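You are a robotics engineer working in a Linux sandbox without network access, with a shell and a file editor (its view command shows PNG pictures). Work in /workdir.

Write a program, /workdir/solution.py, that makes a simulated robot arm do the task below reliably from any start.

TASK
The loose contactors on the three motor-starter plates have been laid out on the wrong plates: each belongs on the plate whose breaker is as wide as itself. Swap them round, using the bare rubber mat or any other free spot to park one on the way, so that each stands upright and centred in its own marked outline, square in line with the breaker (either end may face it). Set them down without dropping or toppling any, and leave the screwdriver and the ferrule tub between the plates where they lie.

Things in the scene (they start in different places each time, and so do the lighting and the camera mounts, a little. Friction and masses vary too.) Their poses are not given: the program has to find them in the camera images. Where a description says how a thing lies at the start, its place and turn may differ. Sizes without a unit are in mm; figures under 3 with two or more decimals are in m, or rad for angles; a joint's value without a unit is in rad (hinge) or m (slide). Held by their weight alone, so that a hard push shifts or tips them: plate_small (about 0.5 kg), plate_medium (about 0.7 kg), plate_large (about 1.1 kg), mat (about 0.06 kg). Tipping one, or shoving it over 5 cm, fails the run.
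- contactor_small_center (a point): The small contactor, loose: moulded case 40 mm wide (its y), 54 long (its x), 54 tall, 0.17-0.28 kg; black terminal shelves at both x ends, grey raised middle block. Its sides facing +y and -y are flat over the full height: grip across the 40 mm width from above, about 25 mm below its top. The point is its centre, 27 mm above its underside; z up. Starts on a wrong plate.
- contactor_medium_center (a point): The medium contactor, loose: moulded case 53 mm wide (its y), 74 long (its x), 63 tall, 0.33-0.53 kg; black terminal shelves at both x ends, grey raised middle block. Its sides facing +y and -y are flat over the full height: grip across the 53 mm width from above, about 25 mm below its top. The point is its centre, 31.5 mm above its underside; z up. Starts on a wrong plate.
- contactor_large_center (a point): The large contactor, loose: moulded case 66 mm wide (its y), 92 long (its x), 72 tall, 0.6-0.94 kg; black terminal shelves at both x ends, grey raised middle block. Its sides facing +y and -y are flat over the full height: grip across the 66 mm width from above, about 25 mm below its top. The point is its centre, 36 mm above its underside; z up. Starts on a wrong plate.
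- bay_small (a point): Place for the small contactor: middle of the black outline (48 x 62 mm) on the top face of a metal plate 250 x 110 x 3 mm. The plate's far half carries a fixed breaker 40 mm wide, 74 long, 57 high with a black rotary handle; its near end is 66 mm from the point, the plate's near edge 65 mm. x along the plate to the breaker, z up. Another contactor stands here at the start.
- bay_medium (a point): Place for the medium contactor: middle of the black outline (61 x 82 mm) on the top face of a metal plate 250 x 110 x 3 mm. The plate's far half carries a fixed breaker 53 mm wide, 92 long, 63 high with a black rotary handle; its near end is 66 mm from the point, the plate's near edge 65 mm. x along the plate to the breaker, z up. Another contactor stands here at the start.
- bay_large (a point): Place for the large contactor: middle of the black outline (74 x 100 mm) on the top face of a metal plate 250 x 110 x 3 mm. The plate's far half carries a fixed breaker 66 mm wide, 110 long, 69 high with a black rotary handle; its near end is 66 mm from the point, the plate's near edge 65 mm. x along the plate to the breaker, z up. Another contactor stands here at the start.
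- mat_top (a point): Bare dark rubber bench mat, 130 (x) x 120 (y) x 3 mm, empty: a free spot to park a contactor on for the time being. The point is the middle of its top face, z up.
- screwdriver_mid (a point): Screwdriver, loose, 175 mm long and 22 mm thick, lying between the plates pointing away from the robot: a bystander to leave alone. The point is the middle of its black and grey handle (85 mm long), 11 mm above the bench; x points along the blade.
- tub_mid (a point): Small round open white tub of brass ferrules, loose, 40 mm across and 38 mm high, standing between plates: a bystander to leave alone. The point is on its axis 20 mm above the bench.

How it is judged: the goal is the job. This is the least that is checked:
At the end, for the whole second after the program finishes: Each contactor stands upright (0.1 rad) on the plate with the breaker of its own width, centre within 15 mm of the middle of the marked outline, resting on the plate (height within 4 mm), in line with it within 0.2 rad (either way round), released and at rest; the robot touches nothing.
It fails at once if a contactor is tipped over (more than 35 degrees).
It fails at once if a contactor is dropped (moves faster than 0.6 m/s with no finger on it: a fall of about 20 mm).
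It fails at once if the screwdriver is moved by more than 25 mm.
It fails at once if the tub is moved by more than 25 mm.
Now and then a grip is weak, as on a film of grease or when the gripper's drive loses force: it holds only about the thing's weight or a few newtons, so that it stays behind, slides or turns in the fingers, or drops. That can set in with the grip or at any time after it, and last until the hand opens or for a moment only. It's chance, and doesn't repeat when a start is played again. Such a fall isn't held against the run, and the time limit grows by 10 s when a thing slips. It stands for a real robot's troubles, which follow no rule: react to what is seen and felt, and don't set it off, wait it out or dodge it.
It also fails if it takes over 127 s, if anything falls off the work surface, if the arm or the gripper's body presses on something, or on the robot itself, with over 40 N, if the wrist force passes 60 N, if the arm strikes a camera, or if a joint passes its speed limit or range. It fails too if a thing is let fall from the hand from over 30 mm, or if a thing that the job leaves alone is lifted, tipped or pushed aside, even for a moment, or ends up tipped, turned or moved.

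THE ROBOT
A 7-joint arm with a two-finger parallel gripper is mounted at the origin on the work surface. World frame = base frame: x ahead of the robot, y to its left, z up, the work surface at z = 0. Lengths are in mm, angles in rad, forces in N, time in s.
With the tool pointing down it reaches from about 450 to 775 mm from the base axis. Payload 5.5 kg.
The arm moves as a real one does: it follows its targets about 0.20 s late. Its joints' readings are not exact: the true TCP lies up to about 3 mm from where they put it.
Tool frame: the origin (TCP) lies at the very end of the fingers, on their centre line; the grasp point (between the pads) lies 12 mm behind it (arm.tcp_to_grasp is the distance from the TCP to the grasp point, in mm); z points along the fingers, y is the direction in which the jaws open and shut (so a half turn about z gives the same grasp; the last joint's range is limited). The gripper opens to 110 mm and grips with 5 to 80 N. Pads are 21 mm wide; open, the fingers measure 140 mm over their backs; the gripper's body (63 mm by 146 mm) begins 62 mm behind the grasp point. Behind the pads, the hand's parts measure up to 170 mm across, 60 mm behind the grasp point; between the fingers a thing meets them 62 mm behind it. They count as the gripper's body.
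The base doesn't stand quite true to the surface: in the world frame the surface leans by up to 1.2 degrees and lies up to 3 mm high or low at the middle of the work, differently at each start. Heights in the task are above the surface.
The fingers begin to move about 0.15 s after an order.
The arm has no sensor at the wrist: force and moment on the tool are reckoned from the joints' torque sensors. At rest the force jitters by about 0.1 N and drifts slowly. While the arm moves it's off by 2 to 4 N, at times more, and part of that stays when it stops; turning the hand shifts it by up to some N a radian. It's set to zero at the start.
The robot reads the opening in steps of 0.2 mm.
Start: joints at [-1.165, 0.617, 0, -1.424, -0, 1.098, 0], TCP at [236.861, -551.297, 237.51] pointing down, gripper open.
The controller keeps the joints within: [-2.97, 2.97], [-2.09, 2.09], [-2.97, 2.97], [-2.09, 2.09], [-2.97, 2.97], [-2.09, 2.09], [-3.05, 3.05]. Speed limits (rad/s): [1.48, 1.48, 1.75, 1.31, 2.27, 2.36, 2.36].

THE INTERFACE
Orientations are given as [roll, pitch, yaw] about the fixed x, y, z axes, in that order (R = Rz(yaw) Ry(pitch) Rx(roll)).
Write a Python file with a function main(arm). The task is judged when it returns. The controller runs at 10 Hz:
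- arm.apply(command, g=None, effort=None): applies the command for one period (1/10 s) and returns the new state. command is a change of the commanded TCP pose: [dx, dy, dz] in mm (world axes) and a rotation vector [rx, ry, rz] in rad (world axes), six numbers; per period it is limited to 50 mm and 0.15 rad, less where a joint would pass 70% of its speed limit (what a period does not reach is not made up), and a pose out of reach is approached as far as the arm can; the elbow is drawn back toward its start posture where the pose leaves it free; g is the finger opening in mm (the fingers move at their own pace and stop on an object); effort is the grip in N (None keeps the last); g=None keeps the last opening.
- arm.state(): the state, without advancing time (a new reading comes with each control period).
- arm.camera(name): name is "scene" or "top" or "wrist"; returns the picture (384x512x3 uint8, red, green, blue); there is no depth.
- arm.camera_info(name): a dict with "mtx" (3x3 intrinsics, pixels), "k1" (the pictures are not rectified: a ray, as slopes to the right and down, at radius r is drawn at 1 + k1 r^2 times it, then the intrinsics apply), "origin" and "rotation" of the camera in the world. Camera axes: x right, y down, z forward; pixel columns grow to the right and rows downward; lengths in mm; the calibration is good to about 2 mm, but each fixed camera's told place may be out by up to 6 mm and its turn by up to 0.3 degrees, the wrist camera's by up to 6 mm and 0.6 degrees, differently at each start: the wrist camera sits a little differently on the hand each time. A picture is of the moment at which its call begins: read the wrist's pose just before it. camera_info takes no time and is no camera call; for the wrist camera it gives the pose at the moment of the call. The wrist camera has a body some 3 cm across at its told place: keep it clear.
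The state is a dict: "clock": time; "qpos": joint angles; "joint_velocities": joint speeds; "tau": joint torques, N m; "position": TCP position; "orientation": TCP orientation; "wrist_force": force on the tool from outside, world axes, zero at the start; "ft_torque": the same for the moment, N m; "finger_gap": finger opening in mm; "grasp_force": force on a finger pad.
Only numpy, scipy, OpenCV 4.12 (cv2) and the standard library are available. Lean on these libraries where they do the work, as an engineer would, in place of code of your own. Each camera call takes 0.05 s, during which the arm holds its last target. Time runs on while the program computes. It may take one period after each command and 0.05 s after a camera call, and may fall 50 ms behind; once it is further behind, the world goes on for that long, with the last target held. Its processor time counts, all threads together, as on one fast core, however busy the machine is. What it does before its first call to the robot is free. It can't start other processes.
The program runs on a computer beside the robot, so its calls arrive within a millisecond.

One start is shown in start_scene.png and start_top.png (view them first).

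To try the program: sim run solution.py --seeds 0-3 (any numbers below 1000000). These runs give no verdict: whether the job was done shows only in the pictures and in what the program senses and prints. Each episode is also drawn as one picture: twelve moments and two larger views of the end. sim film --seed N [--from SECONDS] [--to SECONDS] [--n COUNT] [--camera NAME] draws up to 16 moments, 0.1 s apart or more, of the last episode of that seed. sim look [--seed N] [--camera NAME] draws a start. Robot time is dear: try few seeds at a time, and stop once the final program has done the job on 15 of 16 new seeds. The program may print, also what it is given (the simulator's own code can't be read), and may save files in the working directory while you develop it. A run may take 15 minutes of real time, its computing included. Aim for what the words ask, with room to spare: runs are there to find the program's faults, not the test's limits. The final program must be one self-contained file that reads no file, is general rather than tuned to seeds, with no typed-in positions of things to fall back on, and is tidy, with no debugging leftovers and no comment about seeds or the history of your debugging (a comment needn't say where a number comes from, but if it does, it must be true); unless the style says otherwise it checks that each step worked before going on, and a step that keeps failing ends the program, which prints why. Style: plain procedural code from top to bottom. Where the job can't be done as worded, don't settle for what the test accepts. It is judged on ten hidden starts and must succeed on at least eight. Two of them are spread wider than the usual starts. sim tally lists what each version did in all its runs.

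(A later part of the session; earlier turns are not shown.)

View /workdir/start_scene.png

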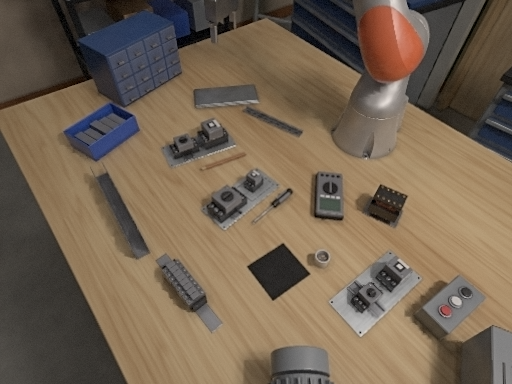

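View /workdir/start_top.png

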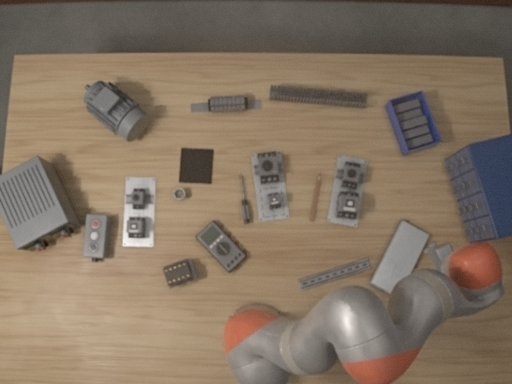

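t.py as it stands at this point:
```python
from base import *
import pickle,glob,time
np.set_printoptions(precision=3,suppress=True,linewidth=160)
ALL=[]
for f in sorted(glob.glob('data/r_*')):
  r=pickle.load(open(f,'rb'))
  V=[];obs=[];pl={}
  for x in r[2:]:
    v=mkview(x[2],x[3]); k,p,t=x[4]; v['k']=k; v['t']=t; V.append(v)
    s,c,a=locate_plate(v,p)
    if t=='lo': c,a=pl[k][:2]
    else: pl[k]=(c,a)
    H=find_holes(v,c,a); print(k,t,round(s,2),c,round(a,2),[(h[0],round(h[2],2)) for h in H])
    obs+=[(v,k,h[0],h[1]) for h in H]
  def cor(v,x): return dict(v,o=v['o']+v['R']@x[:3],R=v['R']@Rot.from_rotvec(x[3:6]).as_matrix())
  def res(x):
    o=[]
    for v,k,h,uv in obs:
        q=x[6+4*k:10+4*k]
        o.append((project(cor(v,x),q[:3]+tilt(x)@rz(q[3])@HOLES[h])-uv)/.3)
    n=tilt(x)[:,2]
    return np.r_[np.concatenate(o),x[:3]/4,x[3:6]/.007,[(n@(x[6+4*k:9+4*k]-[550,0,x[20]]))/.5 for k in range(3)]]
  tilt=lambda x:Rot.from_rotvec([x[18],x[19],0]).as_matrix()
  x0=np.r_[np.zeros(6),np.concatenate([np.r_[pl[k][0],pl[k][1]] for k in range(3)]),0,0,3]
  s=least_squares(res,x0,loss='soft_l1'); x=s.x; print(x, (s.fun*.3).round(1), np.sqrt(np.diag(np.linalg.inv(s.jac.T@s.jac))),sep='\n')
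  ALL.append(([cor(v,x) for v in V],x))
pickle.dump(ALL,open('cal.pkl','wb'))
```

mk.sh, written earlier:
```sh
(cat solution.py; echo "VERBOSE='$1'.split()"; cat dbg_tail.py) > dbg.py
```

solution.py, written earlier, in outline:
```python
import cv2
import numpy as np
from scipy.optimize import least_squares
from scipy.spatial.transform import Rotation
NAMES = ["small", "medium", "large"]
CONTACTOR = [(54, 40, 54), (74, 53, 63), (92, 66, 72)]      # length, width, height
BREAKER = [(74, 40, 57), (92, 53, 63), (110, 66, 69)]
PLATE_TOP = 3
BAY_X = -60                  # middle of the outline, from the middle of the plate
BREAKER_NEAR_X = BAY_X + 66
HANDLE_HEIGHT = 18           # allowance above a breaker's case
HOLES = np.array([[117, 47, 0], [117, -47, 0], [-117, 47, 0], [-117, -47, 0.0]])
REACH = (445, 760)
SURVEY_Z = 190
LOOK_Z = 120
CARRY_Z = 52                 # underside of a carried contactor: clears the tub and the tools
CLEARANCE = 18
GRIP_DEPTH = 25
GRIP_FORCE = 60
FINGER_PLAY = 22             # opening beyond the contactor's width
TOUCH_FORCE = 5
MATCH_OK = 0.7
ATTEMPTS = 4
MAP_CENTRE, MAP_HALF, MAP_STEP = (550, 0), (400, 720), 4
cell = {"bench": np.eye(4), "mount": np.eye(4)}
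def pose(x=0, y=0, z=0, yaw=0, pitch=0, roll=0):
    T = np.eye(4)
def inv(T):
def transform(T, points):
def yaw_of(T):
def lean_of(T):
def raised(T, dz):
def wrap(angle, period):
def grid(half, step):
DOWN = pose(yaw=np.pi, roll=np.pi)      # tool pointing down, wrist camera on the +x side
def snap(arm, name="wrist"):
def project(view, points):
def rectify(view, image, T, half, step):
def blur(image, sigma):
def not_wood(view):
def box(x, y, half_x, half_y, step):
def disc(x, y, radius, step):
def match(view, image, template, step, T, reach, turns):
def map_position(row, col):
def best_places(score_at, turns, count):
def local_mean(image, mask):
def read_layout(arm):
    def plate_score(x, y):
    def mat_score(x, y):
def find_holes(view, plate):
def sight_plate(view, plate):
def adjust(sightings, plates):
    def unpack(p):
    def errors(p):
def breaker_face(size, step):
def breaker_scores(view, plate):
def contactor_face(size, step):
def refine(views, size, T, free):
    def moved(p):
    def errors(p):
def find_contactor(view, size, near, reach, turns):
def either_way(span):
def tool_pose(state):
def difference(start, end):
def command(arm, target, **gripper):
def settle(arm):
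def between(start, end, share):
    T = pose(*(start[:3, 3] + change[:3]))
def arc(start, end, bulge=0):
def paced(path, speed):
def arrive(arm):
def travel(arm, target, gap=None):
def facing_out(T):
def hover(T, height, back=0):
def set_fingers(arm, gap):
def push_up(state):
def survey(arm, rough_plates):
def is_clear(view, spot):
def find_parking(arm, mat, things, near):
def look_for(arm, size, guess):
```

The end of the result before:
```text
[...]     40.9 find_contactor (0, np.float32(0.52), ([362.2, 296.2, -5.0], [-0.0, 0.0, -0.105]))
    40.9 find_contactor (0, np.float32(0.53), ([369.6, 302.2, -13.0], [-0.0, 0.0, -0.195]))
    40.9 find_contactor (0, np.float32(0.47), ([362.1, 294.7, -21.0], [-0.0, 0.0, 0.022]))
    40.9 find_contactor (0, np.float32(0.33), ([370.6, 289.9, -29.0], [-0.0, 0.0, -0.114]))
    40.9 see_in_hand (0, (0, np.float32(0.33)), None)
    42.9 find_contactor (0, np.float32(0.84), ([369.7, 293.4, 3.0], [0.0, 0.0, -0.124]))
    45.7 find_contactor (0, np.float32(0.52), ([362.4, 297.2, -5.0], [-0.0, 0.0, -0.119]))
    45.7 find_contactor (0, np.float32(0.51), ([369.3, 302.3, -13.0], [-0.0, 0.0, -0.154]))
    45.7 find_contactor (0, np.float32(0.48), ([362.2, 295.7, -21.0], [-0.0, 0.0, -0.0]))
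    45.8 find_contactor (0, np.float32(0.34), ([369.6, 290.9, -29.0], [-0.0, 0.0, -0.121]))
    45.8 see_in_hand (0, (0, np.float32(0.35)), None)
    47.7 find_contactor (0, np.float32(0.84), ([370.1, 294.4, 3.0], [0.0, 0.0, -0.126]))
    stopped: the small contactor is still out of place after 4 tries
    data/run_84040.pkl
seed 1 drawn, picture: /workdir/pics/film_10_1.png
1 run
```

```bash
cd /workdir; cat > show.py <<'E'
import sys,pickle,cv2,numpy as np
L=pickle.load(open(sys.argv[1],'rb')); t0,t1=map(float,sys.argv[2:4])
I=[cv2.putText(v['rgb'][...,::-1].copy(),'%.1f'%v['t'],(5,25),0,.8,(0,0,255),2) for v in L['views'] if t0<=v['t']<=t1][:12]
while len(I)%3: I.append(I[0]*0)
cv2.imwrite('m.png',np.vstack([np.hstack(I[i:i+3]) for i in range(0,len(I),3)]))
E
cat > st.py <<'E'
import sys,pickle,numpy as np
L=pickle.load(open(sys.argv[1],'rb')); t0,t1=map(float,sys.argv[2:4])
for s,c,m in L['states']:
    if t0<=s['clock']<=t1: print('%.2f'%s['clock'],c[:3,3].round(1),m[:3,3].round(1),s['wrist_force'].round(1),round(s['finger_gap'],1),round(s['grasp_force'],1))
E
python3 show.py data/run_84040.pkl 20 36.5; python3 st.py data/run_84040.pkl 28 33
```

View /workdir/m.png

```text
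28.07 [358.9 290.5 120. ] [358.9 290.5 120. ] [ 2.9  4.5 -0.9] 109.9 0.0
28.18 [358.9 290.5 120. ] [358.9 290.5 120. ] [ 2.9  4.4 -0.9] 109.9 0.0
28.32 [359.7 290.5 115.8] [358.9 290.5 119.9] [ 2.8  4.4 -0.4] 109.9 0.0
28.43 [361.4 290.5 107.2] [359.3 290.6 118.1] [2.1 4.  0.5] 100.9 0.0
28.52 [363.9 290.5  94.5] [360.4 290.6 113. ] [1.8 5.1 0.8] 69.8 0.0
28.62 [366.5 290.5  81.8] [362.2 290.6 104.1] [2.2 5.  0.3] 62.9 0.0
28.73 [368.2 290.5  73.2] [364.4 290.6  93. ] [ 2.2  5.8 -0.8] 62.1 0.0
28.82 [369.  290.4  69. ] [366.4 290.5  82.6] [ 2.5  5.3 -0.8] 62.1 0.0
28.93 [369.  290.4  69. ] [367.8 290.5  75.2] [ 2.7  6.1 -1.6] 62.1 0.0
29.02 [369.  290.4  69. ] [368.5 290.4  71.3] [ 3.   6.3 -0.3] 62.1 0.0
29.12 [369.  290.4  69. ] [368.8 290.5  69.8] [ 3.3  6.7 -0.4] 62.1 0.0
29.23 [369.  290.4  69. ] [368.9 290.4  69.3] [ 3.1  6.6 -0.2] 62.1 0.0
29.32 [369.  290.4  67.2] [369.  290.5  69.1] [ 2.9  6.2 -0.1] 62.1 0.0
29.43 [369.  290.4  63.5] [369.  290.5  68.2] [2.9 6.  0.4] 62.1 0.0
29.52 [369.  290.4  58. ] [369.1 290.5  66. ] [3.  6.2 1.1] 62.1 0.0
29.62 [369.  290.4  52.5] [369.1 290.5  62.2] [2.8 5.3 0.5] 62.1 0.0
29.73 [369.  290.4  47. ] [369.1 290.5  57.3] [2.4 4.8 0.5] 62.1 0.0
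29.82 [369.  290.4  41.5] [369.  290.5  52. ] [2.3 4.7 0.1] 62.1 0.0
29.93 [369.  290.4  36. ] [369.  290.5  46.6] [2.4 5.3 0.3] 62.1 0.0
30.02 [369.  290.4  30.5] [369.  290.5  41.1] [1.7 4.4 0.5] 62.1 0.0
30.12 [369.  290.4  25. ] [369.  290.5  35.6] [1.6 5.4 1. ] 62.1 0.0
30.23 [369.  290.4  21.3] [369.  290.5  30.2] [ 2.7  6.2 -0.4] 62.1 0.0
30.32 [369.  290.4  19.5] [369.  290.5  25.5] [ 1.6  5.9 -0.5] 62.1 0.0
30.43 [369.  290.4  19.5] [369.  290.4  22.2] [ 3.3  6.3 -0.2] 62.1 0.0
30.52 [369.  290.4  19.5] [369.  290.4  20.5] [ 3.2  6.8 -0. ] 62.1 0.0
30.62 [369.  290.4  19.5] [369.  290.4  19.8] [ 3.   6.6 -0.1] 62.1 0.0
30.73 [369.  290.4  19.5] [369.  290.4  19.6] [3.1 6.7 0. ] 62.1 0.0
30.82 [369.  290.4  19.5] [369.  290.4  19.5] [ 3.1  6.9 -0.1] 52.9 0.0
30.93 [369.  290.4  19.5] [369.  290.4  19.5] [2.8 6.5 1. ] 39.7 60.0
31.02 [369.  290.4  19.5] [369.  290.4  19.5] [2.5 6.4 1.2] 39.7 60.0
31.23 [369.  290.4  19.5] [369.  290.4  19.5] [2.7 6.3 1.6] 39.7 60.0
31.32 [369.  290.4  19.5] [369.  290.4  19.5] [ 2.8  6.7 -0.2] 48.9 0.0
31.43 [369.  290.4  19.5] [369.  290.4  19.5] [3.  6.7 0. ] 60.4 0.0
31.52 [369.  290.4  19.5] [369.  290.4  19.5] [ 3.   6.7 -0.1] 61.9 0.0
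31.62 [369.  290.4  19.5] [369.  290.4  19.5] [ 2.9  6.6 -0. ] 62.1 0.0
31.73 [369.  290.4  25.1] [369.  290.4  19.7] [ 2.7  6.5 -0.7] 62.1 0.0
31.82 [369.  290.4  36.2] [369.  290.4  22.1] [ 2.1  6.3 -1.3] 62.1 0.0
31.93 [369.  290.4  53. ] [368.9 290.4  28.7] [ 2.5  6.  -3. ] 62.1 0.0
32.02 [369.  290.4  69.8] [369.  290.5  40.4] [ 2.8  5.4 -1.3] 62.1 0.0
32.12 [369.  290.4  86.5] [369.2 290.6  55.2] [ 2.1  4.9 -1.5] 62.1 0.0
32.23 [369.  290.4 103.2] [369.3 290.6  71.2] [ 1.9  4.5 -0.5] 62.1 0.0
32.33 [369.  290.4 114.4] [369.3 290.7  87.6] [ 1.7  5.3 -0.1] 62.1 0.0
32.42 [369.  290.4 120. ] [369.3 290.7 101.8] [2.2 6.2 1.4] 62.1 0.0
32.52 [365.7 290.8 120. ] [369.2 290.6 111.9] [1.8 5.4 1.1] 62.1 0.0
32.62 [362.4 291.1 120. ] [367.8 290.7 117. ] [1.9 4.9 0.5] 71.1 0.0
32.73 [359.1 291.4 120. ] [365.1 290.9 118.9] [1.9 4.8 0.6] 102.2 0.0
32.83 [359.1 291.4 120. ] [362.1 291.2 119.6] [ 1.9  5.5 -0.3] 109.1 0.0
32.92 [359.1 291.4 120. ] [360.2 291.3 119.9] [ 2.3  5.  -0. ] 109.9 0.0
```

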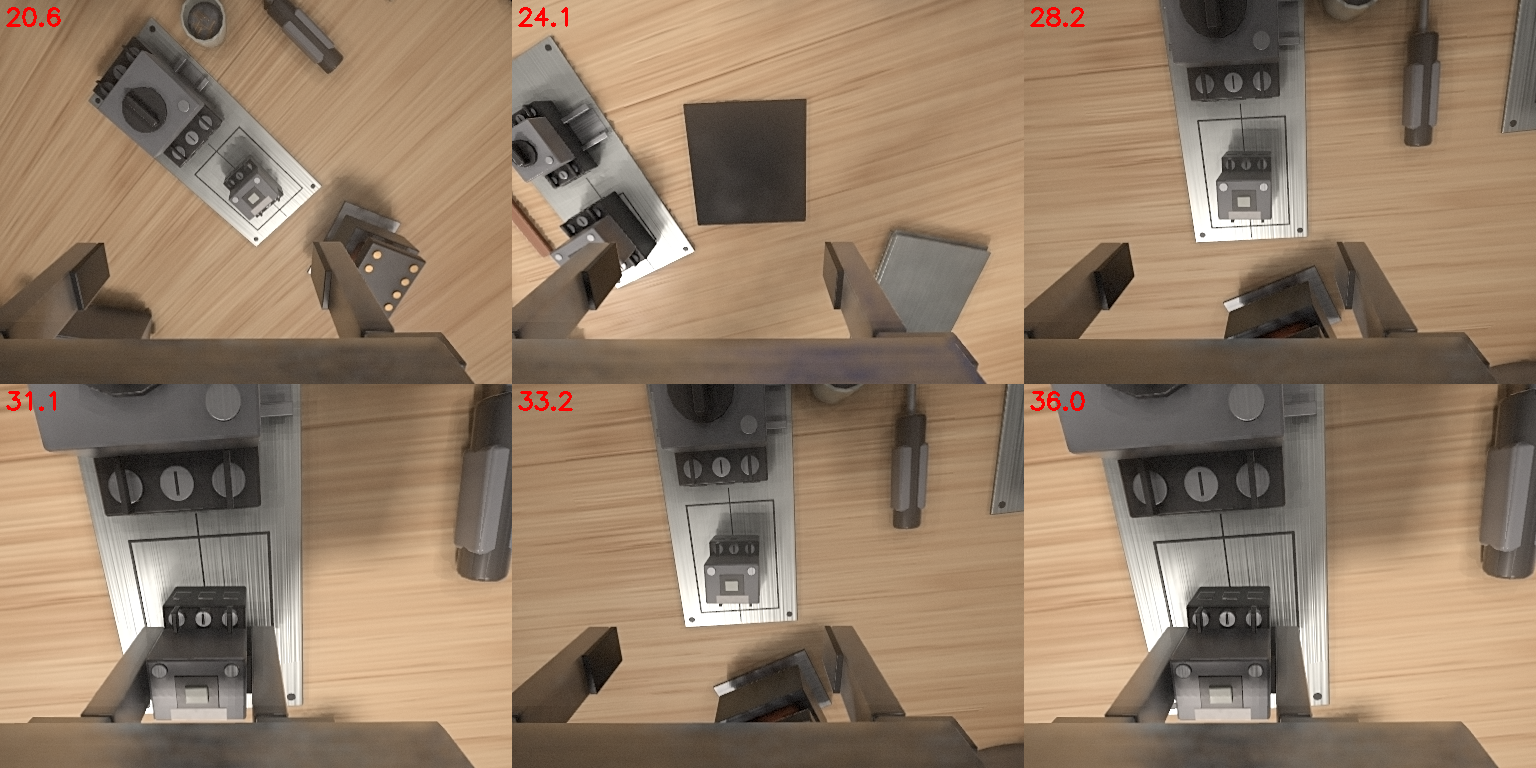

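```bash
cd /workdir; cat > t.py <<'E'
from solution import *
import pickle
L=pickle.load(open('data/run_84040.pkl','rb'))
T=pose(369.0,290.4,3,-.097); I=[]
for v in L['views']:
    if 19<v['t']<32 and not 23<v['t']<25:
        I.append(rectify(v,v['rgb'],raised(T,54),(25,25),.1)[::-1,::-1,::-1])
f=contactor_face(0,.1)[0][::-1,::-1]; o=np.zeros((501,501,3),np.uint8); a,b=(501-f.shape[0])//2,(501-f.shape[1])//2
o[a:a+f.shape[0],b:b+f.shape[1]]=(100+f*100)[...,None]
cv2.imwrite('m.png',np.hstack(I+[o]))
E
python3 t.py
```

View /workdir/m.png

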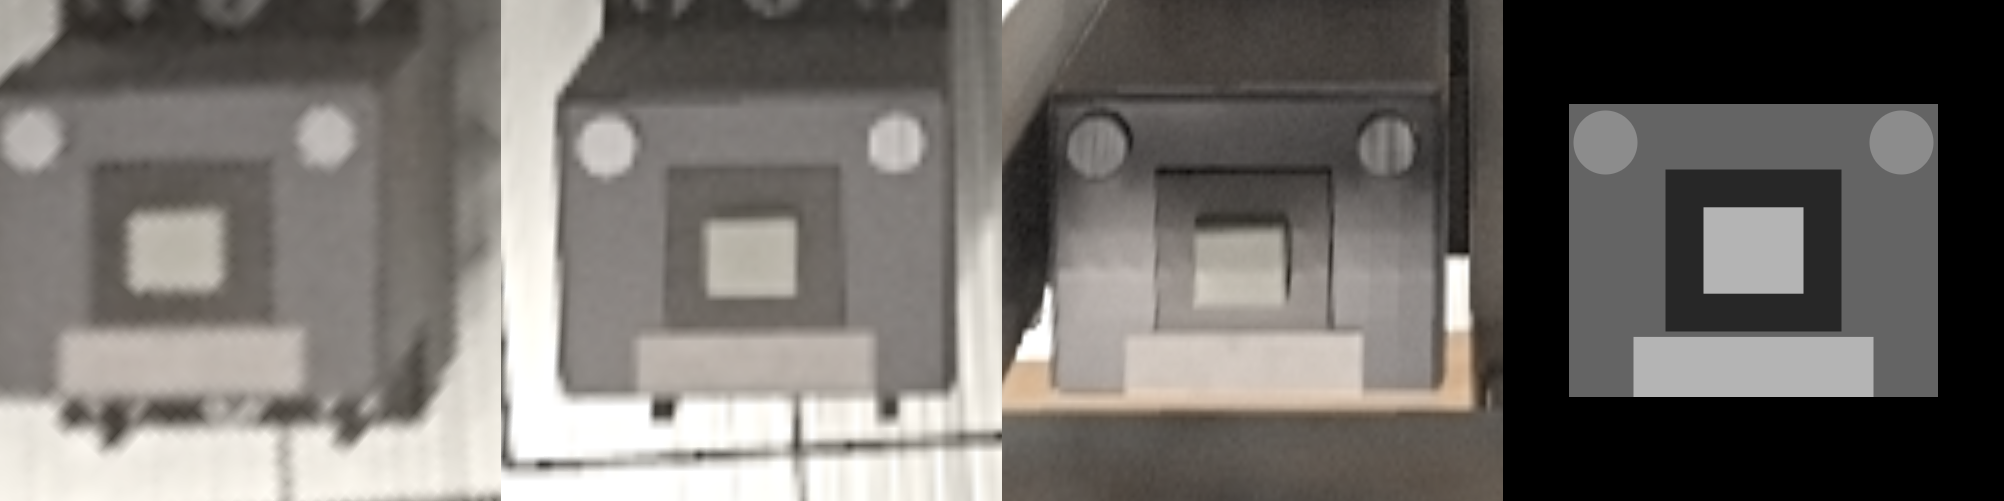

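```bash
cd /workdir; sh mk.sh "adjust is_clear carry set_down look_for"; cat >> dbg.py <<'E'
def see_in_hand(arm,size,held):
    snap(arm); LOG['views'][-1].update(size=size,held=held); return held
E
sim run dbg.py --seeds 1,4
```

```text
seed 1: stopped at 67.82 s: the force at the wrist passed 60 N (67.82 s, 0.68 s of it while the program computed)
  peaks (forces smoothed over 0.04 s; joint_speed as a share of its limit): {'wrist_N': 60.57, 'joint_speed': 0.43}
  printed:
    20.7 adjust (([3.2, -2.2, 0.7], [0.006, 0.006, 0.0]), ([0.0, -0.0, 8.0], [-0.001, 0.013, 0.0]), [4, 4, 3, 3, 4, 3])
    24.1 is_clear (np.True_, ([527.5, -382.8, 3.0], [0.0, 0.0, -0.26]))
    27.5 look_for (0, (0, np.float32(0.84), ([369.1, 290.4, 3.0], [0.0, 0.0, -0.098])))
    39.9 set_down -0.3
    42.0 look_for (0, (0, np.float32(0.89), ([528.2, -381.8, 3.0], [0.0, 0.0, -0.248])))
    small contactor set down 1.2 mm and 0.012 rad off its mark
    44.1 look_for (2, (2, np.float32(0.9), ([457.1, 10.0, 3.0], [0.0, 0.0, 0.13])))
    53.8 set_down 0.2
    55.6 look_for (2, (2, np.float32(0.86), ([373.8, 293.4, 3.0], [0.0, 0.0, -0.036])))
    large contactor set down 0.8 mm and 0.001 rad off its mark
    58.4 look_for (1, (1, np.float32(0.93), ([503.7, -222.5, 3.0], [0.0, 0.0, 0.237])))
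    67.8 set_down -0.4
seed 4: ran (85.14 s, 0.64 s of it while the program computed)
  peaks (forces smoothed over 0.04 s; joint_speed as a share of its limit): {'wrist_N': 46.27, 'joint_speed': 0.5}
  printed:
    19.9 adjust (([0.2, 1.7, -3.2], [0.004, 0.002, 0.005]), ([0.0, 0.0, 9.2], [-0.004, 0.011, -0.0]), [4, 4, 4, 2, 4, 4, 3])
    23.0 is_clear (np.False_, ([656.0, -105.8, 3.0], [0.0, 0.0, 0.3]))
    26.6 is_clear (np.True_, ([482.0, 376.0, 0.0], [0.0, 0.0, 0.331]))
    28.5 look_for (0, (0, np.float32(0.88), ([472.9, 49.5, 3.0], [0.0, 0.0, 0.207])))
    37.5 set_down 0.6
    39.7 look_for (0, (0, np.float32(0.89), ([482.6, 376.6, 3.0], [0.0, 0.0, 0.311])))
    small contactor set down 0.8 mm and 0.020 rad off its mark
    42.0 look_for (2, (2, np.float32(0.93), ([565.1, 223.7, 3.0], [0.0, 0.0, 0.115])))
    50.9 set_down -0.6
    52.8 look_for (2, (2, np.float32(0.88), ([471.3, 48.3, 3.0], [0.0, 0.0, 0.197])))
    large contactor set down 0.6 mm and 0.016 rad off its mark
    55.7 look_for (1, (1, np.float32(0.93), ([528.9, -244.9, 3.0], [0.0, 0.0, -0.013])))
    65.6 set_down -0.1
    67.6 look_for (1, (1, np.float32(0.94), ([571.1, 223.3, 3.0], [0.0, 0.0, 0.118])))
    medium contactor set down 0.5 mm and 0.003 rad off its mark
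    70.0 look_for (0, (0, np.float32(0.9), ([482.6, 376.6, 3.0], [0.0, 0.0, 0.309])))
    81.8 set_down 2.5
    83.8 look_for (0, (0, np.float32(0.9), ([534.9, -247.3, 3.0], [0.0, 0.0, -0.059])))
    small contactor set down 0.7 mm and 0.003 rad off its mark
    all three contactors stand on their own plates
    data/run_89731.pkl
seed 1 drawn, picture: /workdir/pics/film_12_1.png
seed 4 drawn, picture: /workdir/pics/film_12_4.png
2 run
```

```bash
cd /workdir; python3 st.py data/run_89731.pkl 35 38.5;echo; python3 st.py data/run_89731.pkl 44 52;echo; python3 st.py data/run_89731.pkl 64 66.5; echo;python3 st.py data/run_89731.pkl 80 82.5;  python3 show.py data/run_89731.pkl 22 60
```

View /workdir/m.png

```text
35.09 [482.  376.   68.5] [481.9 375.9  68.4] [ 5.6 -1.2 -2.7] 39.9 59.7
35.19 [482.  376.   68.5] [481.9 375.9  68.4] [ 5.5 -1.2 -2.8] 39.9 59.7
35.34 [482.  376.   65.9] [482.  376.   68.3] [ 5.6 -1.2 -2.5] 39.9 59.7
35.44 [482.  376.   60.7] [482.  376.   67.2] [ 5.3 -1.2 -2.3] 39.9 59.7
35.54 [482.  376.   52.8] [482.  376.   64.1] [ 4.6 -0.5 -1.8] 39.9 59.7
35.64 [482. 376.  45.] [482.  376.   58.7] [ 4.8 -0.9 -1.8] 39.9 59.7
35.74 [482.  376.   37.2] [482.  376.   51.7] [ 5.6  0.1 -1.7] 39.9 59.7
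35.84 [482.  376.   29.3] [482.  376.   44.2] [ 5.1 -0.1 -1.5] 39.9 59.7
35.94 [482.  376.   24.1] [482.  376.   36.6] [ 5.1 -0.1 -2. ] 39.9 59.7
36.04 [482.  376.   21.5] [481.9 375.9  29.9] [ 6.3  0.  -3. ] 39.9 59.7
36.14 [482.  376.   21.5] [481.9 375.9  25.2] [ 6.2  0.1 -2.9] 39.9 59.7
36.24 [482.  376.   21.5] [481.9 375.9  22.8] [ 6.4  0.1 -3.1] 39.9 59.7
36.34 [482.  376.   21.5] [481.9 375.9  21.9] [ 6.1  0.1 -2.6] 39.9 59.7
36.44 [482.  376.   21.5] [481.9 375.9  21.6] [ 6.3  0.1 -2.3] 39.9 59.7
36.54 [482.  376.   21.5] [481.9 375.9  21.5] [ 6.3 -0.2 -2.5] 39.9 59.7
36.64 [482.  376.   20.9] [481.9 375.9  21.4] [ 6.3 -0.1 -2.3] 39.9 59.7
36.74 [482.  376.   20.3] [481.9 376.   21.2] [ 6.3 -0.2 -2.6] 39.9 59.7
36.84 [482.  376.   19.7] [481.9 376.   20.7] [ 6.2  0.  -2.4] 39.9 59.7
36.94 [482.  376.   19.1] [481.9 375.9  20.1] [ 6.4 -0.  -2.4] 39.9 59.7
37.04 [482.  376.   18.5] [481.9 376.   19.6] [ 6.5 -0.  -2.5] 39.9 59.7
37.14 [482.  376.   17.9] [481.9 375.9  19. ] [ 6.6 -0.2 -3. ] 39.9 59.7
37.24 [482.  376.   17.3] [481.9 376.   18.4] [ 6.3 -0.4 -3.2] 39.9 59.7
37.34 [482.  376.   16.7] [481.9 375.9  17.8] [ 6.2  0.  -2.9] 39.9 59.7
37.44 [482.  376.   16.1] [481.9 375.9  17.2] [ 6.2 -1.2  4.6] 39.9 59.7
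37.54 [482.  376.   16.7] [482.  376.   17.1] [ 1.8 -4.  20.5] 39.9 59.7
37.64 [482.  376.   16.7] [482.1 376.1  17.1] [ 2.2 -3.7 18.2] 39.9 59.7
37.74 [482.  376.   16.7] [482.1 376.   16.9] [ 6.1  0.1 -0.8] 48.9 0.0
37.84 [482.  376.   16.7] [482.  376.   16.7] [ 6.3 -0.1 -1. ] 60.4 0.0
37.94 [482.  376.   16.7] [482.  376.   16.7] [ 6.3 -0.  -1. ] 61.9 0.0
38.04 [482.  376.   16.7] [482.  376.   16.7] [ 6.3  0.  -1. ] 62.1 0.0
38.14 [482.  376.   21.6] [482.  376.   16.8] [ 6.2 -0.1 -1.4] 62.1 0.0
38.24 [482.  376.   31.5] [481.9 376.   18.9] [ 6.2 -0.9 -1.8] 62.1 0.0
38.34 [482.  376.   46.2] [481.9 375.9  24.8] [ 6.3 -0.8 -1.6] 62.1 0.0
38.44 [482. 376.  61.] [482. 376.  35.] [ 6.7 -0.9 -0.6] 62.1 0.0

44.04 [565.1 223.7  37.5] [565.1 223.6  43.5] [ 5.6 -0.  -0.4] 88.0 0.0
44.14 [565.1 223.7  37.5] [565.1 223.6  40.2] [ 5.6 -0.4 -0.5] 88.0 0.0
44.24 [565.1 223.7  37.5] [565.  223.6  38.5] [ 5.7 -0.1 -0.8] 88.0 0.0
44.34 [565.1 223.7  37.5] [565.1 223.6  37.8] [ 4.9  0.  -0.2] 88.0 0.0
44.44 [565.1 223.7  37.5] [565.1 223.6  37.6] [ 5.1  0.  -0.4] 88.0 0.0
44.54 [565.1 223.7  37.5] [565.1 223.7  37.5] [5.  0.1 0. ] 78.8 0.0
44.64 [565.1 223.7  37.5] [565.1 223.6  37.5] [ 5.  -0.3  0.8] 65.8 60.0
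44.74 [565.1 223.7  37.5] [565.1 223.6  37.5] [ 4.9 -0.6  1. ] 65.8 60.0
44.94 [565.1 223.7  40.2] [565.1 223.6  37.6] [ 6.1  0.1 -5.3] 65.8 60.0
45.04 [565.1 223.7  45.7] [564.8 223.5  38.5] [ 5.   0.1 -8.2] 65.8 60.0
45.14 [565.1 223.7  53.8] [564.8 223.5  41.7] [ 4.9 -0.2 -9. ] 65.8 60.0
45.24 [565.1 223.7  62. ] [564.8 223.5  47.4] [ 3.8 -2.  -8.7] 65.8 60.0
45.34 [565.1 223.7  70.2] [564.9 223.6  54.6] [ 5.2 -1.6 -7.8] 65.8 60.0
45.44 [565.1 223.7  78.3] [564.9 223.6  62.4] [ 4.8 -0.8 -7.1] 65.8 60.0
45.54 [565.1 223.7  83.8] [564.9 223.6  70.4] [ 4.5 -0.9 -6.6] 65.8 60.0
45.64 [565.1 223.7  86.5] [565.  223.6  77.4] [ 5.2 -0.2 -6.5] 65.8 60.0
45.74 [565.1 223.7  86.5] [565.  223.6  82.3] [ 5.3 -0.6 -6.3] 65.8 60.0
45.84 [565.1 223.7  86.5] [564.9 223.6  84.8] [ 4.3 -1.  -6.7] 65.8 60.0
45.94 [565.1 223.7  86.5] [564.9 223.6  85.7] [ 4.2 -1.  -6.8] 65.8 60.0
46.04 [559.5 219.5  86.5] [564.8 223.5  86.1] [ 5.  -0.5 -7.3] 65.8 60.0
46.14 [548.2 211.2  86.5] [562.3 221.7  86.2] [ 6.   0.3 -8. ] 65.8 60.0
46.24 [531.2 199.   86.5] [555.7 216.7  86.2] [ 6.1  1.1 -7.3] 65.8 60.0
46.34 [514.  187.   86.5] [544.  208.2  86.2] [ 5.7 -0.2 -6.8] 65.8 60.0
46.44 [496.7 175.2  86.5] [529.1 197.4  86.2] [ 4.9 -1.1 -8. ] 65.8 60.0
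46.54 [479.3 163.6  86.5] [512.7 185.9  86.3] [ 5.5 -0.5 -7.5] 65.8 60.0
46.64 [461.7 152.1  86.5] [495.6 174.3  86.3] [ 5.7 -0.5 -7.3] 65.8 60.0
46.74 [444.2 140.6  86.5] [478.2 162.7  86.3] [ 4.3  1.3 -6.6] 65.8 60.0
46.84 [426.9 129.   86.5] [460.8 151.1  86.3] [ 5.2 -1.  -6.8] 65.8 60.0
46.94 [431.5 108.7  86.5] [443.9 139.3  86.3] [ 1.8  0.3 -7.3] 65.8 60.0
47.04 [436.2  88.3  86.5] [435.4 124.3  86.3] [ 2.2 -0.1 -7.6] 65.8 60.0
47.14 [439.8  67.6  86.5] [435.  106.1  86.4] [ 4.1 -1.1 -7.1] 65.8 60.0
47.24 [450.7  53.1  86.5] [437.6  86.6  86.4] [ 3.3 -2.2 -8.4] 65.8 60.0
47.34 [464.3  49.7  86.5] [443.7  69.1  86.4] [ 2.8 -2.8 -7.3] 65.8 60.0
47.44 [471.   47.8  86.5] [453.5  57.9  86.4] [ 4.9 -2.4 -7. ] 65.8 60.0
47.54 [471.   47.8  86.5] [462.7  52.   86.4] [ 5.5 -2.3 -7. ] 65.8 60.0
47.64 [471.   47.8  86.5] [467.8  49.3  86.3] [ 5.1 -1.1 -7.3] 65.8 60.0
47.74 [471.   47.8  86.5] [469.7  48.4  86.3] [ 4.8 -0.6 -7.5] 65.8 60.0
47.84 [471.   47.8  86.5] [470.4  48.   86.3] [ 4.6 -0.6 -7.7] 65.8 60.0
47.94 [471.   47.8  86.5] [470.7  47.9  86.3] [ 4.8 -0.2 -7.5] 65.8 60.0
48.04 [471.   47.8  86.5] [470.8  47.9  86.3] [ 4.6 -0.1 -7.5] 65.8 60.0
48.14 [471.   47.8  86.5] [470.8  47.8  86.3] [ 4.5 -0.3 -7.7] 65.8 60.0
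48.24 [471.   47.8  86.5] [470.8  47.8  86.3] [ 4.5 -0.3 -7.7] 65.8 60.0
48.39 [471.   47.8  84.1] [470.8  47.8  86.3] [ 4.7 -0.3 -7.1] 65.8 60.0
48.49 [471.   47.8  79.2] [470.8  47.8  85.2] [ 5.5 -0.4 -6.9] 65.8 60.0
48.59 [471.   47.8  71.8] [470.9  47.8  82.3] [ 5.4 -0.7 -5.6] 65.8 60.0
48.69 [471.   47.8  64.5] [470.9  47.8  77.2] [ 5.3 -0.  -6.9] 65.8 60.0
48.79 [471.   47.8  57.2] [470.9  47.8  70.7] [ 5.2  0.  -7.2] 65.8 60.0
48.89 [471.   47.8  49.8] [470.9  47.8  63.7] [ 5.5 -0.6 -6.6] 65.8 60.0
48.99 [471.   47.8  44.9] [470.9  47.8  56.5] [ 5.1 -1.4 -6.5] 65.8 60.0
49.09 [471.   47.8  42.5] [470.8  47.8  50.3] [ 4.4 -0.2 -7. ] 65.8 60.0
49.19 [471.   47.8  42.5] [470.8  47.8  45.9] [ 5.1 -0.7 -7.6] 65.8 60.0
49.29 [471.   47.8  42.5] [470.8  47.8  43.7] [ 5.4 -0.2 -6.6] 65.8 60.0
49.39 [471.   47.8  42.5] [470.8  47.8  42.8] [ 5.6 -0.3 -6.1] 65.8 60.0
49.49 [471.   47.8  42.5] [470.8  47.8  42.5] [ 5.7 -0.3 -5.9] 65.8 60.0
49.59 [471.   47.8  42.5] [470.8  47.8  42.4] [ 5.8 -0.3 -5.9] 65.8 60.0
49.69 [471.   47.8  42.5] [470.8  47.8  42.4] [ 5.9 -0.3 -5.9] 65.8 60.0
49.79 [471.   47.8  41.9] [470.8  47.8  42.3] [ 5.9 -0.4 -5.9] 65.8 60.0
49.89 [471.   47.8  41.3] [470.8  47.8  42.1] [ 5.8 -0.2 -5.8] 65.8 60.0
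49.99 [471.   47.8  40.7] [470.8  47.8  41.6] [ 5.9 -0.5 -5.7] 65.8 60.0
50.09 [471.   47.8  40.1] [470.8  47.8  41.1] [ 5.8 -0.7 -5.7] 65.8 60.0
50.19 [471.   47.8  39.5] [470.8  47.8  40.5] [ 5.4 -0.6 -5.9] 65.8 60.0
50.29 [471.   47.8  38.9] [470.8  47.8  39.9] [ 5.5 -0.8 -6.2] 65.8 60.0
50.39 [471.   47.8  38.3] [470.8  47.8  39.3] [ 5.4 -0.5 -6.6] 65.8 60.0
50.49 [471.   47.8  37.7] [470.8  47.8  38.7] [ 5.6 -0.5 -6.8] 65.8 60.0
50.59 [471.   47.8  37.1] [470.8  47.8  38.1] [ 5.5 -0.4 -6.9] 65.8 60.0
50.69 [471.   47.8  36.5] [470.8  47.8  37.5] [ 5.5 -0.6 -7. ] 65.8 60.0
50.79 [471.   47.8  35.9] [470.8  47.8  37. ] [-0.5 -0.3 17.9] 65.8 59.9
50.89 [471.   47.8  36.5] [470.8  47.9  36.9] [-7.4 -0.5 45.1] 65.8 59.9
50.99 [471.   47.8  36.5] [470.9  47.9  37. ] [-4.3 -0.8 39. ] 65.8 59.9
51.09 [471.   47.8  36.5] [471.1  47.9  36.7] [ 5.5 -0.5 -0.6] 74.8 0.0
51.19 [471.   47.8  36.5] [471.   47.8  36.5] [ 6.1 -0.5 -0.2] 86.3 0.0
51.29 [471.   47.8  36.5] [471.   47.8  36.5] [ 6.3 -0.4 -0.4] 87.8 0.0
51.39 [471.   47.8  36.5] [471.   47.8  36.5] [ 6.2 -0.4 -0.3] 88.0 0.0
51.49 [471.   47.8  42.1] [471.   47.8  36.7] [ 6.3 -0.5 -0.9] 88.0 0.0
51.59 [471.   47.8  53.2] [470.9  47.8  39.1] [ 6.3 -0.6 -1.6] 88.0 0.0
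51.69 [471.   47.8  69.9] [470.9  47.8  45.7] [ 5.8 -0.9 -2.8] 88.0 0.0
51.79 [471.   47.8  86.6] [471.   47.8  57.3] [ 5.5 -1.8 -1.1] 88.0 0.0
51.89 [471.   47.8 103.3] [471.2  47.9  72.1] [ 4.9  0.  -0.1] 88.0 0.0
51.99 [471.   47.8 114.4] [471.3  47.9  87.9] [ 5.5 -0.3 -0.3] 88.0 0.0

64.09 [571.3 222.9  33.5] [571.1 222.8  37. ] [ 4.9 -1.3 -4.3] 52.7 60.0
64.19 [571.3 222.9  33.5] [571.1 222.8  34.7] [ 5.  -2.1 -4.3] 52.7 60.0
64.29 [571.3 222.9  33.5] [571.1 222.8  33.8] [ 5.  -1.7 -4. ] 52.7 60.0
64.39 [571.3 222.9  33.5] [571.2 222.8  33.5] [ 5.2 -1.7 -3.8] 52.7 60.0
64.49 [571.3 222.9  33.5] [571.2 222.8  33.4] [ 5.3 -1.8 -3.8] 52.7 60.0
64.59 [571.3 222.9  32.9] [571.2 222.8  33.3] [ 5.2 -1.8 -3.6] 52.7 60.0
64.69 [571.3 222.9  32.3] [571.2 222.8  33.1] [ 5.  -1.3 -3.8] 52.7 60.0
64.79 [571.3 222.9  31.7] [571.2 222.8  32.6] [ 5.4 -1.4 -3.7] 52.7 60.0
64.89 [571.3 222.9  31.1] [571.2 222.8  32.1] [ 5.5 -1.8 -3.9] 52.7 60.0
64.99 [571.3 222.9  30.5] [571.2 222.8  31.5] [ 5.4 -1.9 -4. ] 52.7 60.0
65.09 [571.3 222.9  29.9] [571.2 222.8  30.9] [ 5.2 -2.1 -4.2] 52.7 60.0
65.19 [571.3 222.9  29.3] [571.2 222.8  30.3] [ 5.7 -1.8 -3.8] 52.7 60.0
65.29 [571.3 222.9  28.7] [571.2 222.8  29.7] [ 5.4 -1.7 -3.6] 52.7 60.0
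65.39 [571.3 222.9  28.1] [571.2 222.8  29.1] [ 5.1 -1.4 -3.8] 52.7 60.0
65.49 [571.3 222.9  27.5] [571.3 222.8  28.7] [ 3.  -2.7 10.4] 52.7 60.0
65.59 [571.3 222.9  28.1] [571.4 222.8  28.4] [ 3.  -3.3 11.5] 52.7 60.0
65.69 [571.3 222.9  28.1] [571.4 222.8  28.3] [ 3.1 -3.  10.5] 52.7 60.0
65.79 [571.3 222.9  28.1] [571.4 222.9  28.2] [ 5.4 -1.3  0.2] 61.9 0.0
65.89 [571.3 222.9  28.1] [571.3 222.9  28.1] [ 5.4 -1.2  0. ] 73.4 0.0
65.99 [571.3 222.9  28.1] [571.3 222.9  28.1] [ 5.2 -1.2  0.2] 74.8 0.0
66.09 [571.3 222.9  28.1] [571.3 222.9  28.1] [ 5.6 -1.2  0. ] 75.0 0.0
66.19 [571.3 222.9  33.2] [571.3 222.9  28.2] [ 5.6 -1.2 -0.6] 75.0 0.0
66.29 [571.3 222.9  43.4] [571.2 222.8  30.4] [ 5.6 -0.6 -1.4] 75.0 0.0
66.39 [571.3 222.9  58.7] [571.2 222.8  36.5] [ 5.4 -0.2 -2.4] 75.0 0.0
66.49 [571.3 222.9  74. ] [571.3 222.9  47.1] [ 5.1 -0.5 -1.9] 75.0 0.0

80.09 [ 535.4 -247.7   53.8] [ 535.4 -247.7   64.4] [ 4.3  0.2 -1.2] 39.7 60.0
80.19 [ 535.4 -247.7   46.5] [ 535.4 -247.7   59.3] [ 4.1 -0.1 -2.2] 39.7 60.0
80.29 [ 535.4 -247.7   39.2] [ 535.4 -247.7   52.8] [ 3.7 -1.2 -1.6] 39.7 60.0
80.39 [ 535.4 -247.7   31.8] [ 535.4 -247.7   45.8] [ 3.8 -0.6 -1.3] 39.7 60.0
80.49 [ 535.4 -247.7   26.9] [ 535.4 -247.7   38.6] [ 3.2 -1.8 -1.9] 39.7 60.0
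80.59 [ 535.4 -247.7   24.5] [ 535.3 -247.7   32.4] [ 3.2 -1.8 -1.7] 39.7 60.0
80.69 [ 535.4 -247.7   24.5] [ 535.3 -247.7   28. ] [ 3.8 -1.6 -2.4] 39.7 60.0
80.79 [ 535.4 -247.7   24.5] [ 535.3 -247.7   25.7] [ 4.  -2.1 -2.3] 39.7 60.0
80.89 [ 535.4 -247.7   24.5] [ 535.3 -247.7   24.9] [ 3.7 -1.8 -2.3] 39.7 60.0
80.99 [ 535.4 -247.7   24.5] [ 535.3 -247.7   24.6] [ 3.2 -1.5 -2.1] 39.7 60.0
81.09 [ 535.4 -247.7   24.5] [ 535.3 -247.7   24.5] [ 3.3 -1.5 -2. ] 39.7 60.0
81.19 [ 535.4 -247.7   23.9] [ 535.3 -247.7   24.4] [ 3.3 -1.3 -2. ] 39.7 60.0
81.29 [ 535.4 -247.7   23.3] [ 535.3 -247.7   24.2] [ 3.3 -1.6 -2.3] 39.7 60.0
81.39 [ 535.4 -247.7   22.7] [ 535.3 -247.7   23.7] [ 3.3 -1.7 -2.1] 39.7 60.0
81.49 [ 535.4 -247.7   22.1] [ 535.3 -247.7   23.2] [ 3.6 -1.7 -2.2] 39.7 60.0
81.59 [ 535.4 -247.7   21.5] [ 535.3 -247.7   22.6] [ 3.6 -1.4 -1.9] 39.7 60.0
81.69 [ 535.4 -247.7   20.9] [ 535.3 -247.7   22.1] [ 0.6  0.3 12.7] 39.7 60.0
81.79 [ 535.4 -247.7   21.5] [ 535.5 -247.8   22. ] [-2.6  1.7 27.9] 39.7 60.0
81.89 [ 535.4 -247.7   21.5] [ 535.6 -247.8   22. ] [-2.   1.4 25.3] 39.7 60.0
81.99 [ 535.4 -247.7   21.5] [ 535.5 -247.8   21.7] [ 3.4 -1.4  0.5] 48.9 0.0
82.09 [ 535.4 -247.7   21.5] [ 535.4 -247.7   21.5] [ 3.6 -1.5  0.9] 60.4 0.0
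82.19 [ 535.4 -247.7   21.5] [ 535.4 -247.7   21.5] [ 3.7 -1.3  0.7] 61.9 0.0
82.29 [ 535.4 -247.7   21.5] [ 535.4 -247.7   21.5] [ 3.7 -1.3  0.8] 62.1 0.0
82.39 [ 535.4 -247.7   27. ] [ 535.4 -247.7   21.6] [ 3.9 -1.5  0.1] 62.1 0.0
82.49 [ 535.4 -247.7   37.9] [ 535.3 -247.7   24. ] [ 4.5 -0.8 -1. ] 62.1 0.0
```

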